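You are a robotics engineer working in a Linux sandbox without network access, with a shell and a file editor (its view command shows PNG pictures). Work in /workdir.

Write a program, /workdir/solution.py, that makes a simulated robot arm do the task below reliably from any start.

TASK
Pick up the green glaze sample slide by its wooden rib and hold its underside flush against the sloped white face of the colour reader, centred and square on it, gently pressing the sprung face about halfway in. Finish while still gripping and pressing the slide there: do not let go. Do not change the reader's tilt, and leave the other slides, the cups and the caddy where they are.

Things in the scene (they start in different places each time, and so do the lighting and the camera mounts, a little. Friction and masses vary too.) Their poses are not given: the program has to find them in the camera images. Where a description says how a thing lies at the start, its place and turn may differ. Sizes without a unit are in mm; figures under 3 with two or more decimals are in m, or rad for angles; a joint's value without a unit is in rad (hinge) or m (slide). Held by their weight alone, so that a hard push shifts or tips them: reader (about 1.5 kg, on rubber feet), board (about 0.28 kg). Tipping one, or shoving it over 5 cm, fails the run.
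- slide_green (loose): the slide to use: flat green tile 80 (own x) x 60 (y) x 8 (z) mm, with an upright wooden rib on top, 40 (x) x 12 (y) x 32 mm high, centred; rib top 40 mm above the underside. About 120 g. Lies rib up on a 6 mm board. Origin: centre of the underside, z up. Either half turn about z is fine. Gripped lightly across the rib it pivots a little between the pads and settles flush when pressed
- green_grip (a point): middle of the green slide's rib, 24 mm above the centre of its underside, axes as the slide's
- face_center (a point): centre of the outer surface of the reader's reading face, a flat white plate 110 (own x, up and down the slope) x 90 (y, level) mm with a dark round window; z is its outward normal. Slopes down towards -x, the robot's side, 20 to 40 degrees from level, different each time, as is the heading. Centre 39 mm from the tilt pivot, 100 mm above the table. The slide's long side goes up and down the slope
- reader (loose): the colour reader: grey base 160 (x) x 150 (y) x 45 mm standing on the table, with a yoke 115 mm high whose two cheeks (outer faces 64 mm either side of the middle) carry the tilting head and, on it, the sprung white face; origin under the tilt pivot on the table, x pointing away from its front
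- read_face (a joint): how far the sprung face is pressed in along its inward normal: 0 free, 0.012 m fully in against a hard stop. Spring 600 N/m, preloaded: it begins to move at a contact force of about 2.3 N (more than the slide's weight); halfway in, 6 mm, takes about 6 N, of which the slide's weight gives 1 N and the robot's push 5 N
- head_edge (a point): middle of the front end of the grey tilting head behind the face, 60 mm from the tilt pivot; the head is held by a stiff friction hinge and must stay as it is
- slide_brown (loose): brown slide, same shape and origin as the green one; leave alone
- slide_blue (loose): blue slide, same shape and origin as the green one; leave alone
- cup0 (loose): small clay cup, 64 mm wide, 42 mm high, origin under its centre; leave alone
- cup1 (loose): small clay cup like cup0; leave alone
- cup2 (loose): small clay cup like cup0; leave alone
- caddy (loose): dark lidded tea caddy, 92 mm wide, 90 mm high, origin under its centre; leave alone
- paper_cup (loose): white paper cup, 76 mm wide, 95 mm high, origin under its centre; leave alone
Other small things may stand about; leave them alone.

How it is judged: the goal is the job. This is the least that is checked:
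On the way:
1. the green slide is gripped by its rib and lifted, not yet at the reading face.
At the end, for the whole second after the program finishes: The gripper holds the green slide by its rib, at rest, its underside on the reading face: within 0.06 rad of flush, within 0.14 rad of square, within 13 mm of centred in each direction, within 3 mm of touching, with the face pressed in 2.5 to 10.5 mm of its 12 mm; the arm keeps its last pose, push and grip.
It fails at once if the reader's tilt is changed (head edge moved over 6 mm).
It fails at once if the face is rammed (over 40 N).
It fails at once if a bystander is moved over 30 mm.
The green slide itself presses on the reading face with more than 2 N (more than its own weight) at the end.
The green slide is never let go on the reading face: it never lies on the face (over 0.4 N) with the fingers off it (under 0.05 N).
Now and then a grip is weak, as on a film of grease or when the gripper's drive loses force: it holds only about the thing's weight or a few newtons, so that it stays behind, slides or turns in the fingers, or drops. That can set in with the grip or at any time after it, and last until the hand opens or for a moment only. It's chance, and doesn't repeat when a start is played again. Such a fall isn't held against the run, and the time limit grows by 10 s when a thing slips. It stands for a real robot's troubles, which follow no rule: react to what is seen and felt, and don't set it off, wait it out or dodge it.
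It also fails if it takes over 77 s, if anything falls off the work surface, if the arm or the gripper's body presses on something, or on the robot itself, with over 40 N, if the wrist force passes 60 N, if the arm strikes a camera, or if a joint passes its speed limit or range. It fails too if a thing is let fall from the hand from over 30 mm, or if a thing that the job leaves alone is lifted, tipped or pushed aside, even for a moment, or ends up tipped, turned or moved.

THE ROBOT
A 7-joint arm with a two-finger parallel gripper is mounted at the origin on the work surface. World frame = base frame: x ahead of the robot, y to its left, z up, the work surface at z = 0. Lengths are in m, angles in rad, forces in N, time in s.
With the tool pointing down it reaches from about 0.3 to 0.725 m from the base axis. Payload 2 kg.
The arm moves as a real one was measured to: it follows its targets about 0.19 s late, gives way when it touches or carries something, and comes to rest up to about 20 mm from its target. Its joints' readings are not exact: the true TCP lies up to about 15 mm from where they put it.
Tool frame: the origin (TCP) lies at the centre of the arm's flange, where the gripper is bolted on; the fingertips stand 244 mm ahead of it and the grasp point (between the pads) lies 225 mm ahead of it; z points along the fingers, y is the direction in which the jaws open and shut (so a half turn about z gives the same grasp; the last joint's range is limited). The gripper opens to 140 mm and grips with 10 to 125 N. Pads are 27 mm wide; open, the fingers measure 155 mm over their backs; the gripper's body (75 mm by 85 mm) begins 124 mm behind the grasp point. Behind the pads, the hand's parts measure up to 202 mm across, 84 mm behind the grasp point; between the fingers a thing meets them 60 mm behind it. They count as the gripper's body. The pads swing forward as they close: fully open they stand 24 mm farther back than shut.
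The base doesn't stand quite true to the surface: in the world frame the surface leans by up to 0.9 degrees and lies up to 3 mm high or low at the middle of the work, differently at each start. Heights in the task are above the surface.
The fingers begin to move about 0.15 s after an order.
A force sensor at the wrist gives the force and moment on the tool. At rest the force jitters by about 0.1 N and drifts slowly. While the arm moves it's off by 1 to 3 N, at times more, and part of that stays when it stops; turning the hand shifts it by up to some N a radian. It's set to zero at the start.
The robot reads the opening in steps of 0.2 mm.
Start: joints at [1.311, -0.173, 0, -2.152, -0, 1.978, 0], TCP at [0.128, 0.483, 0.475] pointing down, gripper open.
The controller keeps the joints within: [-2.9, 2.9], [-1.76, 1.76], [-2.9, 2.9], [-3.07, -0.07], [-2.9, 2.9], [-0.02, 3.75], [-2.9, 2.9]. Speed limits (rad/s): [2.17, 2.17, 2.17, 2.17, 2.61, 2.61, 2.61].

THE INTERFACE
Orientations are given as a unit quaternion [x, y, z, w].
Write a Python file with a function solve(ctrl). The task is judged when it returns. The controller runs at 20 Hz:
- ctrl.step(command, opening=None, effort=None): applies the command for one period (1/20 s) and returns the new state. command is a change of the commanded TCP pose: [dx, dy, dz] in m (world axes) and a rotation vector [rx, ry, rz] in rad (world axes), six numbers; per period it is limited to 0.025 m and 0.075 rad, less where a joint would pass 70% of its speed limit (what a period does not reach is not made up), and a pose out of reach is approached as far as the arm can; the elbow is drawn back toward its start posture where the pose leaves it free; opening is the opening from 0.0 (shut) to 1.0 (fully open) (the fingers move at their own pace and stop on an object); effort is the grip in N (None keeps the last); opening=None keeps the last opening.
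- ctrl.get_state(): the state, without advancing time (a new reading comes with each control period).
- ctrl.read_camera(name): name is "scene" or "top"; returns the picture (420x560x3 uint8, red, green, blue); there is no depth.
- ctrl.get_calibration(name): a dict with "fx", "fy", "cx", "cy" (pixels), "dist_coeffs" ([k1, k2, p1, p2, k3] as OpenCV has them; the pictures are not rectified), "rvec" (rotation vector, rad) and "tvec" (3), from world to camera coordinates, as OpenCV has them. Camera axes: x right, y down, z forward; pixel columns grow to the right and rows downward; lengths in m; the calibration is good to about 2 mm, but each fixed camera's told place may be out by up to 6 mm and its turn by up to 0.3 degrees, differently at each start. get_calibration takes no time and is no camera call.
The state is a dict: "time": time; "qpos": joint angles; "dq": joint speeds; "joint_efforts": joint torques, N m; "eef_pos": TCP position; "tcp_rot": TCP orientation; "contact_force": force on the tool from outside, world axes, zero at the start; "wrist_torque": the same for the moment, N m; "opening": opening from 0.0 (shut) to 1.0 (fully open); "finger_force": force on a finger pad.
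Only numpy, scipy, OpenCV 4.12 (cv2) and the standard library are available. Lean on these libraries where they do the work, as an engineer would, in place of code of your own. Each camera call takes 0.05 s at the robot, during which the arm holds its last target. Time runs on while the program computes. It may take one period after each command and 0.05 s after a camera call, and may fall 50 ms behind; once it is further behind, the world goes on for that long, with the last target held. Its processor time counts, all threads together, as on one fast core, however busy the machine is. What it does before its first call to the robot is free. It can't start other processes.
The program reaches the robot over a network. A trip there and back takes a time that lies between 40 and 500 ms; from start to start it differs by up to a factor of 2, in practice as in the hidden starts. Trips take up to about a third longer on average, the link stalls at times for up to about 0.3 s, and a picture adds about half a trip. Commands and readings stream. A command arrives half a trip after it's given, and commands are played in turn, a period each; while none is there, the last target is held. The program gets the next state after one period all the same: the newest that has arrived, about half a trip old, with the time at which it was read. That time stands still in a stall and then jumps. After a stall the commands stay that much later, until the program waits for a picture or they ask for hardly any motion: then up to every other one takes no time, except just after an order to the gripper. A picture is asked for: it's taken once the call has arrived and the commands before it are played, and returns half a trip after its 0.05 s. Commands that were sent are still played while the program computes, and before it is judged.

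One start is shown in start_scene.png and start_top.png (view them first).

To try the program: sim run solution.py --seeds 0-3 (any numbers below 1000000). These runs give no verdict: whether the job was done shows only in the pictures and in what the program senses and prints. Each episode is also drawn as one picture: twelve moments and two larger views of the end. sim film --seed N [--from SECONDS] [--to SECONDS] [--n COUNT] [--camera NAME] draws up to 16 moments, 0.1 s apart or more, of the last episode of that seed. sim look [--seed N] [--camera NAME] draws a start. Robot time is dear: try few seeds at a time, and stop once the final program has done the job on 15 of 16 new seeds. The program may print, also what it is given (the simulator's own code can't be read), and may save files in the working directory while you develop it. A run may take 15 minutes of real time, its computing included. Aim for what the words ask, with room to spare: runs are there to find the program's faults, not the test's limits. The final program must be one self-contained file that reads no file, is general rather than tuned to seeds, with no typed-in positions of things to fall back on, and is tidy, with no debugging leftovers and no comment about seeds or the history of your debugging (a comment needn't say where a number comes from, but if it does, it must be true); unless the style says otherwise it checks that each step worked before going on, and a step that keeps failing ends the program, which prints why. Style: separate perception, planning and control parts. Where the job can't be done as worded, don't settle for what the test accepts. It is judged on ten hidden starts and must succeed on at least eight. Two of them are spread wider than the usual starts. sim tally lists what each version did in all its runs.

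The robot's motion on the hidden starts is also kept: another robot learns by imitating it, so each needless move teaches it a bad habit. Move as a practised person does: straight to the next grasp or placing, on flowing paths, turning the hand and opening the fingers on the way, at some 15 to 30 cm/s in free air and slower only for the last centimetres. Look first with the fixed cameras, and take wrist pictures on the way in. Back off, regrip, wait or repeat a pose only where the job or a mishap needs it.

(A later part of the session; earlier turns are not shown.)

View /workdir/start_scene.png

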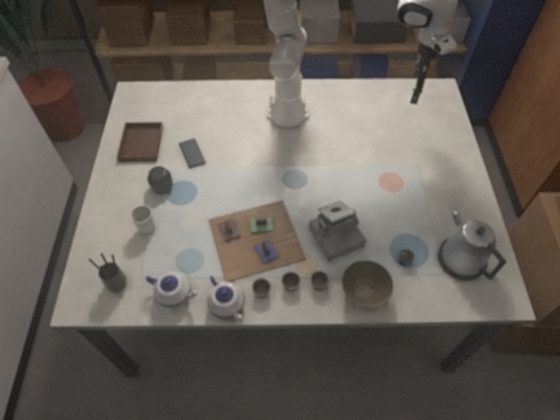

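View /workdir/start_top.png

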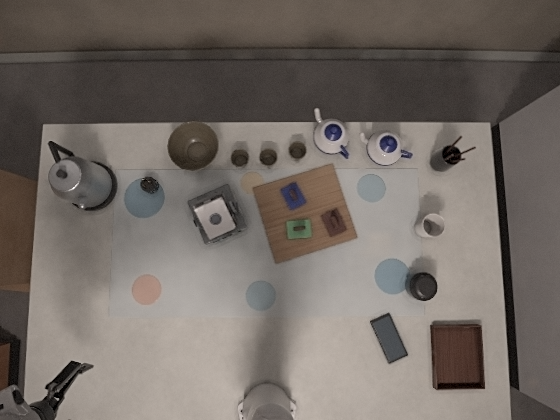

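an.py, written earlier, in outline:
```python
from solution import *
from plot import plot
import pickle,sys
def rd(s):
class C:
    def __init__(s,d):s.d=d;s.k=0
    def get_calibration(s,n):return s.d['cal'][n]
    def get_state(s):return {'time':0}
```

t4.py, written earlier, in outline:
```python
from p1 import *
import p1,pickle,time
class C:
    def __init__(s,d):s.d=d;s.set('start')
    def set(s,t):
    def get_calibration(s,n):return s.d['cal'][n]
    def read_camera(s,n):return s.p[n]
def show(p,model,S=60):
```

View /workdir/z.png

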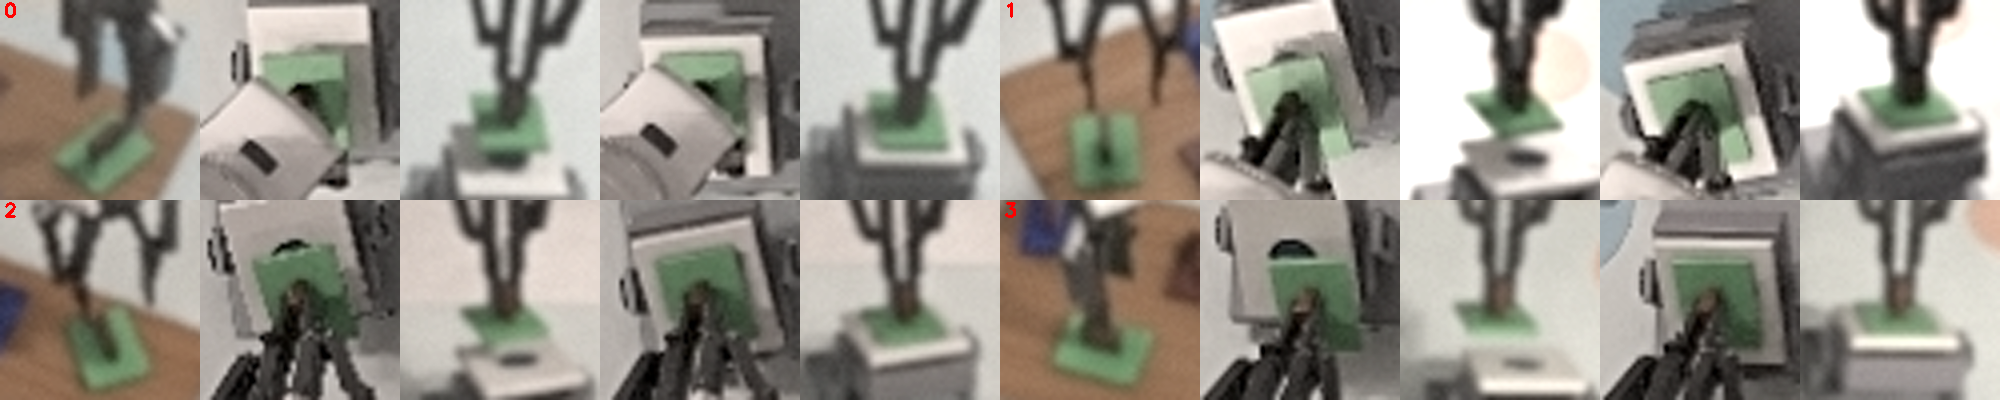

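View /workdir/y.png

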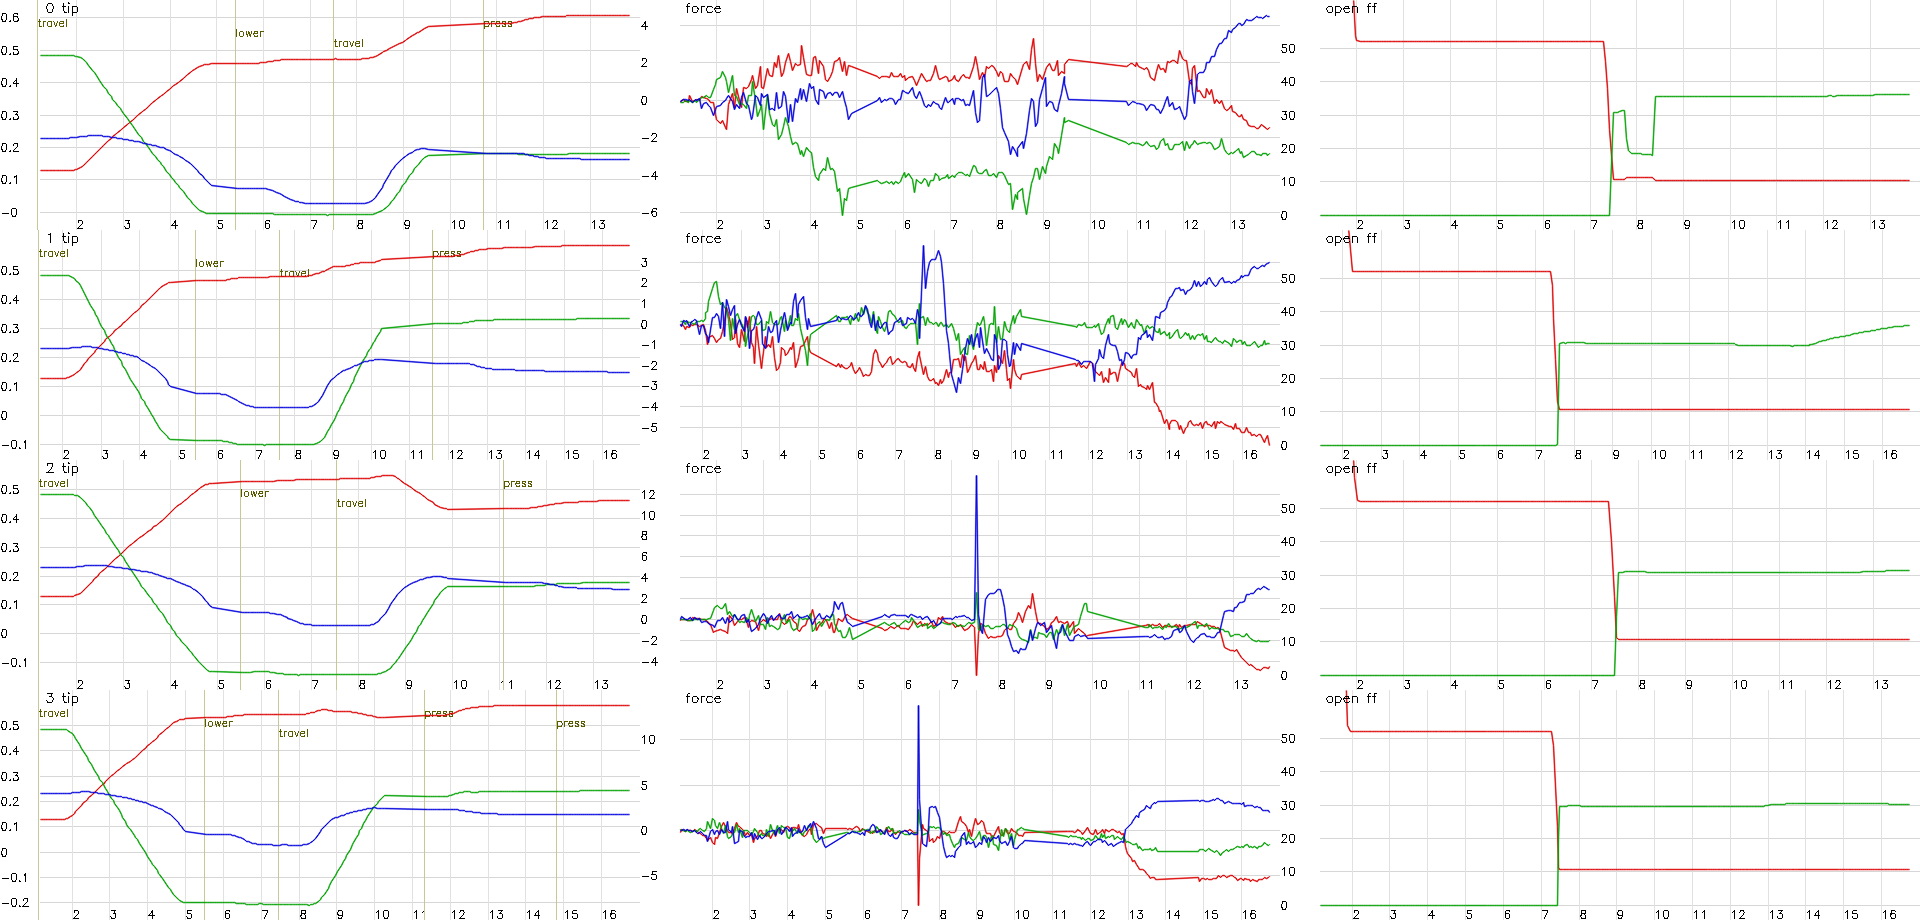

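```bash
cd /workdir; cat > t5.py <<'E'
from an import *
np.set_printoptions(precision=2)
for i in range(4):
    d=pickle.load(open(f'data/r{i}.pkl','rb'));L=d['log'];g=lambda k:np.array([l[3][k] for l in L])
    print(np.abs(g('dq')).max(0),g('time')[np.abs(g('dq')).max(1).argmax()],g('qpos')[-1])
    for e in d['ev']:
        if e['n'] in('lower','press'): print('  ',e['n'],[(round(s[2]['time'],2),(rd(s[2]).p-rd(L[e['i']+3][3]).p)*1e3) for s in d['shots'][e['shot']-1-(e['n']=='press'):e['shot']]])
    print('   rt',[s[2]['time'] for s in d['shots'][:2]])
print(np.c_[g('time'),g('qpos')][105:175:5])
import t4
for i in range(3):
    c=t4.C(pickle.load(open(f'data/e{i}.pkl','rb')));c.get_state=lambda:{'time':0};P=Perception(c);F=P.find_face();S=P.find_slide(Pose([0,0,.006]))
    c.set('grip');gz=rd(c.s).p[2]
    tz=min(rd(l[3]).p[2] for l in c.d['log'])
    c.set('hover');P.look();h=rd(c.s);sl=P.find_held_slide(h.moved([-.005,.007,-.005]),Pose([0,0,.014],FACING));H=Pose(sl.p,h.R)@Pose([0,0,-.014])
    p=Patch(P.scene,P.pictures[P.scene],np.array(box(H,[.04,.1,.06],[0,0,-.075])),spacing=9,behind=P.first[P.scene])
    v=fit([p],lambda v,_:(finger_model(H@Pose([0,*v]),.0115),0.),[0,0],[.0015]*2,[.01]*2);print('est',6-v[1]*1e3,'true',(gz-tz)*1e3-2,'touch z',tz*1e3)
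E
python3 t5.py
```

```text
[ 0.51  0.53  0.26  0.38  0.2   0.45  0.54] 3.375 [ 0.29  0.02  0.04 -2.25 -0.2   2.61  0.46]
   lower [(5.39, array([-0.01,  0.18, -0.03]))]
   press [(10.03, array([-0.37, -0.12, -0.45])), (10.53, array([-0.  ,  0.01, -0.01]))]
   rt [0.3333, 0.85]
[ 0.56  0.7   0.47  0.48  0.69  0.48  0.97] 9.975 [ 0.53  0.1   0.01 -2.25 -0.54  2.79  0.84]
   lower [(5.43, array([ 0.01,  0.27, -0.05]))]
   press [(10.87, array([ 0.19, -0.81, -0.31])), (11.48, array([-0.  , -0.01, -0.02]))]
   rt [0.375, 0.975]
[ 0.5   0.93  0.64  0.83  0.49  0.45  0.79] 8.8917 [ 0.1  -0.49  0.38 -2.9   0.25  2.97  0.05]
   lower [(5.41, array([-0.24,  0.26, -0.05]))]
   press [(10.44, array([-0.09, -0.03, -0.09])), (10.93, array([-0., -0., -0.]))]
   rt [0.325, 0.825]
[ 0.88  0.9   1.49  0.74  0.73  0.9   1.73] 9.6083 [-0.99 -0.38  1.48 -2.61 -0.19  3.21  0.78]
   lower [(5.46, array([-0.48,  0.18, -0.02]))]
   press [(10.72, array([ 0.08, -0.47,  0.02])), (11.17, array([ 0.  , -0.01, -0.  ]))]
   press [(14.25, array([-0.01, -0.05, -0.  ])), (14.68, array([-0., -0., -0.]))]
   rt [0.2917, 0.7]
[[ 6.9  -0.    0.32 -0.37 -2.1   0.17  2.39 -1.76]
 [ 7.16 -0.04  0.32 -0.34 -2.1   0.16  2.4  -1.76]
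 [ 7.42 -0.06  0.32 -0.31 -2.1   0.15  2.4  -1.76]
 [ 7.66 -0.09  0.32 -0.28 -2.1   0.14  2.4  -1.76]
 [ 7.92 -0.11  0.32 -0.26 -2.1   0.13  2.4  -1.76]
 [ 8.16 -0.13  0.32 -0.24 -2.09  0.12  2.4  -1.76]
 [ 8.41 -0.14  0.28 -0.22 -2.09  0.11  2.38 -1.73]
 [ 8.67 -0.14  0.15 -0.18 -2.13  0.11  2.34 -1.58]
 [ 8.92 -0.12  0.01 -0.12 -2.26  0.18  2.39 -1.37]
 [ 9.17 -0.08 -0.13 -0.05 -2.44  0.27  2.55 -1.13]
 [ 9.42 -0.04 -0.25  0.08 -2.61  0.34  2.77 -0.81]
 [ 9.64 -0.05 -0.31  0.27 -2.72  0.35  2.96 -0.44]
 [ 9.92 -0.23 -0.36  0.67 -2.77  0.34  3.08 -0.03]
 [10.17 -0.43 -0.42  0.99 -2.74  0.3   3.09  0.26]]
est 15.761821352578524 true 0.9658589119325454 touch z 21.62787450311643
est 17.55117999394451 true 1.5400878485319365 touch z 20.48805795847228
est 11.038650917214198 true 0.7090766194878824 touch z 18.220610109861283
```

```bash
cd /workdir; cat > kin.py <<'E'
from an import *
np.set_printoptions(precision=2)
DH=[(0,.333,0),(0,0,-1),(0,.316,1),(.0825,0,1),(-.0825,.384,-1),(0,0,1),(.088,.107,1)]
def fk(q):
    T=Pose();fr=[]
    for (a,d,al),t in zip(DH,q):
        T=T@Pose([a,0,0],turn(x=al*np.pi/2))@Pose([0,0,d],turn(z=t));fr.append(T)
    Z=np.array([f.z for f in fr]);P=np.array([f.p for f in fr])
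    return T,np.c_[np.cross(Z,T.p-P),Z].T
q0=np.array([1.311,-.173,0,-2.152,0,1.978,0])
if __name__=='__main__':
  A=[];b=[]
  for i in range(4):
    d=pickle.load(open(f'data/r{i}.pkl','rb'));L=d['log'];g=lambda k:np.array([l[3][k] for l in L]);print(i)
    for k,(t,q,dq) in enumerate(zip(g('time'),g('qpos'),g('dq'))):
        n=np.linalg.svd(fk(q)[1])[2][-1];n*=np.sign(n[2])
        if k%8==0 and i in(2,3):print('%.1f'%t,q,n,'%.2f'%(n@dq),'%.2f'%(n@(q0-q)))
        A.append(np.r_[n*(q0-q)]);b.append(n@dq)
  A=np.array(A);b=np.array(b);x=np.linalg.lstsq(A,b)[0];print(x,b.std(),(b-A@x).std())
E
python3 kin.py
```

```text
0
1
2
1.2 [ 1.31 -0.17 -0.   -2.15 -0.    1.98 -0.  ] [-0.72  0.    0.68 -0.    0.13  0.   -0.1 ] 0.00 -0.00
1.6 [ 1.31 -0.17  0.   -2.15  0.    1.98  0.  ] [-0.72 -0.    0.68  0.    0.13 -0.   -0.1 ] 0.00 -0.00
2.0 [ 1.31 -0.18 -0.02 -2.16 -0.    1.98 -0.  ] [-0.72  0.    0.68 -0.    0.13  0.   -0.1 ] -0.06 0.01
2.5 [ 1.22 -0.34 -0.11 -2.3  -0.03  1.95 -0.09] [-0.71  0.03  0.64 -0.    0.23  0.01 -0.19] 0.06 -0.00
2.8 [ 1.08 -0.5  -0.2  -2.44 -0.09  1.95 -0.15] [-0.68  0.06  0.6  -0.01  0.31  0.03 -0.27] 0.12 -0.03
3.2 [ 0.9  -0.57 -0.29 -2.51 -0.15  1.95 -0.2 ] [-0.66  0.1   0.58 -0.01  0.35  0.05 -0.31] 0.19 -0.08
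3.6 [ 0.7  -0.55 -0.39 -2.51 -0.2   1.98 -0.27] [-0.65  0.14  0.57 -0.02  0.35  0.07 -0.31] 0.24 -0.15
4.0 [ 0.54 -0.41 -0.48 -2.45 -0.2   2.08 -0.35] [-0.66  0.14  0.61 -0.01  0.32  0.05 -0.26] 0.23 -0.22
4.5 [ 0.42 -0.18 -0.55 -2.32 -0.09  2.17 -0.48] [-0.7   0.08  0.68 -0.    0.17  0.01 -0.13] 0.33 -0.30
4.8 [ 0.3   0.09 -0.55 -2.21  0.07  2.29 -0.65] [-0.7  -0.04  0.71 -0.   -0.1   0.    0.07] 0.24 -0.26
5.8 [ 0.19  0.16 -0.44 -2.2   0.09  2.33 -0.66] [-0.68 -0.05  0.7  -0.   -0.17  0.01  0.12] 0.00 -0.35
6.2 [ 0.15  0.17 -0.41 -2.2   0.09  2.34 -0.66] [-0.68 -0.05  0.7  -0.   -0.17  0.01  0.12] 0.20 -0.40
6.6 [ 0.08  0.22 -0.34 -2.2   0.1   2.4  -0.69] [-0.67 -0.05  0.68 -0.   -0.24  0.02  0.16] 0.18 -0.44
7.0 [ 0.03  0.25 -0.29 -2.2   0.11  2.43 -0.7 ] [-0.67 -0.05  0.67 -0.01 -0.27  0.02  0.19] 0.15 -0.48
7.4 [-0.01  0.25 -0.25 -2.2   0.11  2.44 -0.7 ] [-0.67 -0.04  0.67 -0.01 -0.27  0.02  0.18] 0.12 -0.54
7.8 [-0.04  0.25 -0.22 -2.19  0.1   2.44 -0.7 ] [-0.67 -0.04  0.67 -0.01 -0.26  0.02  0.18] 0.10 -0.59
8.2 [-0.07  0.25 -0.19 -2.19  0.1   2.44 -0.7 ] [-0.67 -0.03  0.67 -0.   -0.26  0.02  0.18] 0.09 -0.63
8.6 [-0.08  0.13 -0.16 -2.2   0.09  2.38 -0.68] [-0.69 -0.01  0.7  -0.   -0.13  0.01  0.09] 0.15 -0.78
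9.0 [-0.06 -0.22 -0.07 -2.44  0.11  2.41 -0.53] [-0.68  0.01  0.68  0.    0.22 -0.02 -0.16] 0.04 -1.00
9.4 [ 0.02 -0.53  0.07 -2.73  0.18  2.57 -0.33] [-0.53 -0.01  0.56  0.02  0.51 -0.05 -0.37] -0.04 -0.91
9.8 [ 0.13 -0.72  0.32 -2.91  0.26  2.71 -0.02] [-0.37 -0.07  0.47  0.03  0.66 -0.07 -0.45] -0.01 -0.73
11.4 [ 0.13 -0.67  0.35 -2.94  0.27  2.8   0.01] [-0.33 -0.06  0.46  0.03  0.68 -0.06 -0.46] -0.00 -0.68
11.8 [ 0.13 -0.66  0.35 -2.94  0.27  2.82  0.01] [-0.32 -0.06  0.45  0.03  0.68 -0.06 -0.47] -0.03 -0.67
12.2 [ 0.12 -0.58  0.37 -2.93  0.27  2.91  0.03] [-0.29 -0.05  0.44  0.03  0.69 -0.05 -0.48] -0.00 -0.63
12.6 [ 0.12 -0.53  0.37 -2.92  0.27  2.94  0.03] [-0.29 -0.04  0.44  0.03  0.69 -0.05 -0.48] 0.00 -0.63
13.0 [ 0.11 -0.51  0.38 -2.91  0.27  2.95  0.04] [-0.29 -0.04  0.44  0.03  0.69 -0.05 -0.49] 0.00 -0.63
13.4 [ 0.11 -0.49  0.38 -2.9   0.27  2.97  0.04] [-0.29 -0.04  0.44  0.03  0.69 -0.04 -0.49] -0.04 -0.62
13.8 [ 0.1  -0.49  0.38 -2.9   0.25  2.97  0.05] [-0.28 -0.04  0.44  0.03  0.7  -0.04 -0.49] -0.03 -0.60
3
1.1 [ 1.31 -0.17  0.   -2.15  0.    1.98 -0.  ] [-0.72 -0.    0.68  0.    0.13 -0.   -0.1 ] 0.00 -0.00
1.5 [ 1.31 -0.17  0.   -2.15 -0.    1.98 -0.  ] [-0.72 -0.    0.68 -0.    0.13  0.   -0.1 ] 0.00 -0.00
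1.9 [ 1.31 -0.19 -0.02 -2.17  0.    1.97 -0.01] [-0.72  0.    0.67  0.    0.14 -0.   -0.11] -0.03 0.01
2.4 [ 1.22 -0.38 -0.12 -2.33 -0.04  1.95 -0.17] [-0.7   0.03  0.63 -0.    0.25  0.01 -0.21] 0.06 -0.00
2.7 [ 1.1  -0.54 -0.23 -2.47 -0.12  1.93 -0.34] [-0.68  0.08  0.58 -0.01  0.33  0.04 -0.29] 0.14 -0.04
3.1 [ 0.94 -0.63 -0.34 -2.54 -0.2   1.93 -0.55] [-0.65  0.13  0.55 -0.02  0.37  0.08 -0.33] 0.23 -0.11
3.5 [ 0.76 -0.63 -0.47 -2.55 -0.27  1.94 -0.8 ] [-0.64  0.18  0.54 -0.02  0.38  0.1  -0.34] 0.29 -0.19
3.9 [ 0.62 -0.51 -0.59 -2.48 -0.28  2.03 -1.06] [-0.64  0.2   0.56 -0.02  0.37  0.1  -0.31] 0.30 -0.27
4.3 [ 0.53 -0.28 -0.71 -2.35 -0.18  2.12 -1.34] [-0.68  0.16  0.63 -0.01  0.27  0.04 -0.21] 0.45 -0.31
4.8 [ 0.37  0.09 -0.73 -2.15  0.11  2.22 -1.68] [-0.69 -0.05  0.71 -0.   -0.1   0.01  0.07] 0.35 0.00
5.6 [ 0.17  0.25 -0.55 -2.1   0.17  2.29 -1.75] [-0.65 -0.1   0.68 -0.01 -0.26  0.03  0.18] 0.02 0.02
6.0 [ 0.15  0.25 -0.52 -2.1   0.17  2.3  -1.75] [-0.65 -0.1   0.68 -0.01 -0.26  0.03  0.18] 0.24 -0.02
6.5 [ 0.07  0.28 -0.45 -2.1   0.17  2.34 -1.76] [-0.65 -0.09  0.67 -0.01 -0.28  0.03  0.19] 0.26 -0.09
6.8 [ 0.    0.32 -0.38 -2.1   0.17  2.39 -1.76] [-0.64 -0.08  0.66 -0.01 -0.32  0.03  0.22] 0.18 -0.12
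7.3 [-0.05  0.32 -0.32 -2.1   0.16  2.4  -1.76] [-0.64 -0.07  0.66 -0.01 -0.32  0.03  0.22] 0.16 -0.20
7.7 [-0.09  0.32 -0.28 -2.1   0.14  2.4  -1.76] [-0.64 -0.06  0.66 -0.01 -0.32  0.03  0.22] 0.12 -0.27
8.1 [-0.12  0.32 -0.25 -2.1   0.13  2.4  -1.76] [-0.64 -0.05  0.66 -0.01 -0.32  0.02  0.22] 0.12 -0.33
8.4 [-0.14  0.27 -0.22 -2.09  0.11  2.38 -1.72] [-0.66 -0.04  0.68 -0.01 -0.27  0.02  0.18] 0.15 -0.45
8.9 [-0.13  0.04 -0.13 -2.23  0.16  2.37 -1.42] [-0.7  -0.    0.71 -0.   -0.04  0.    0.03] 0.10 -0.88
9.3 [-0.07 -0.18 -0.01 -2.5   0.3   2.63 -1.02] [-0.68  0.    0.68  0.01  0.23 -0.03 -0.16] 0.02 -1.13
9.6 [-0.05 -0.31  0.27 -2.72  0.35  2.96 -0.44] [-0.46 -0.03  0.55  0.04  0.56 -0.05 -0.41] 0.05 -1.09
10.1 [-0.36 -0.4   0.88 -2.76  0.32  3.09  0.16] [-0.2  -0.07  0.34  0.04  0.73 -0.04 -0.55] -0.18 -0.72
11.5 [-0.57 -0.43  1.14 -2.71  0.17  3.1   0.43] [-0.12 -0.09  0.26  0.02  0.76 -0.02 -0.57] 0.00 -0.39
11.9 [-0.59 -0.43  1.15 -2.71  0.14  3.1   0.47] [-0.11 -0.09  0.26  0.02  0.76 -0.02 -0.58] -0.22 -0.33
12.3 [-0.77 -0.42  1.32 -2.65  0.06  3.15  0.58] [-0.05 -0.07  0.2   0.01  0.77 -0.01 -0.6 ] -0.16 -0.08
12.7 [-0.89 -0.4   1.42 -2.63 -0.    3.18  0.63] [-0.02 -0.06  0.17 -0.    0.77  0.   -0.61] -0.13 0.07
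13.1 [-0.94 -0.39  1.46 -2.62 -0.04  3.19  0.67] [-0.01 -0.05  0.16 -0.01  0.77  0.   -0.61] -0.11 0.16
13.5 [-0.99 -0.39  1.49 -2.61 -0.08  3.2   0.7 ] [-0.   -0.05  0.15 -0.01  0.77  0.01 -0.62] -0.10 0.24
14.9 [-1.   -0.39  1.5  -2.61 -0.12  3.21  0.73] [ 0.01 -0.04  0.15 -0.02  0.77  0.01 -0.62] 0.00 0.31
15.3 [-1.   -0.39  1.5  -2.61 -0.13  3.21  0.74] [ 0.01 -0.04  0.15 -0.02  0.77  0.01 -0.62] -0.06 0.32
15.8 [-1.   -0.39  1.5  -2.61 -0.15  3.21  0.76] [ 0.01 -0.05  0.14 -0.02  0.77  0.01 -0.62] -0.06 0.35
16.2 [-1.   -0.39  1.49 -2.61 -0.17  3.21  0.77] [ 0.01 -0.05  0.14 -0.03  0.77  0.01 -0.62] -0.05 0.38
16.6 [-1.   -0.38  1.48 -2.61 -0.18  3.21  0.78] [ 0.01 -0.05  0.14 -0.03  0.77  0.01 -0.62] -0.05 0.40
[-0.02 -0.11  0.51 14.12  2.56  4.36 -0.07] 0.12529827586920092 0.054701977307871796
```

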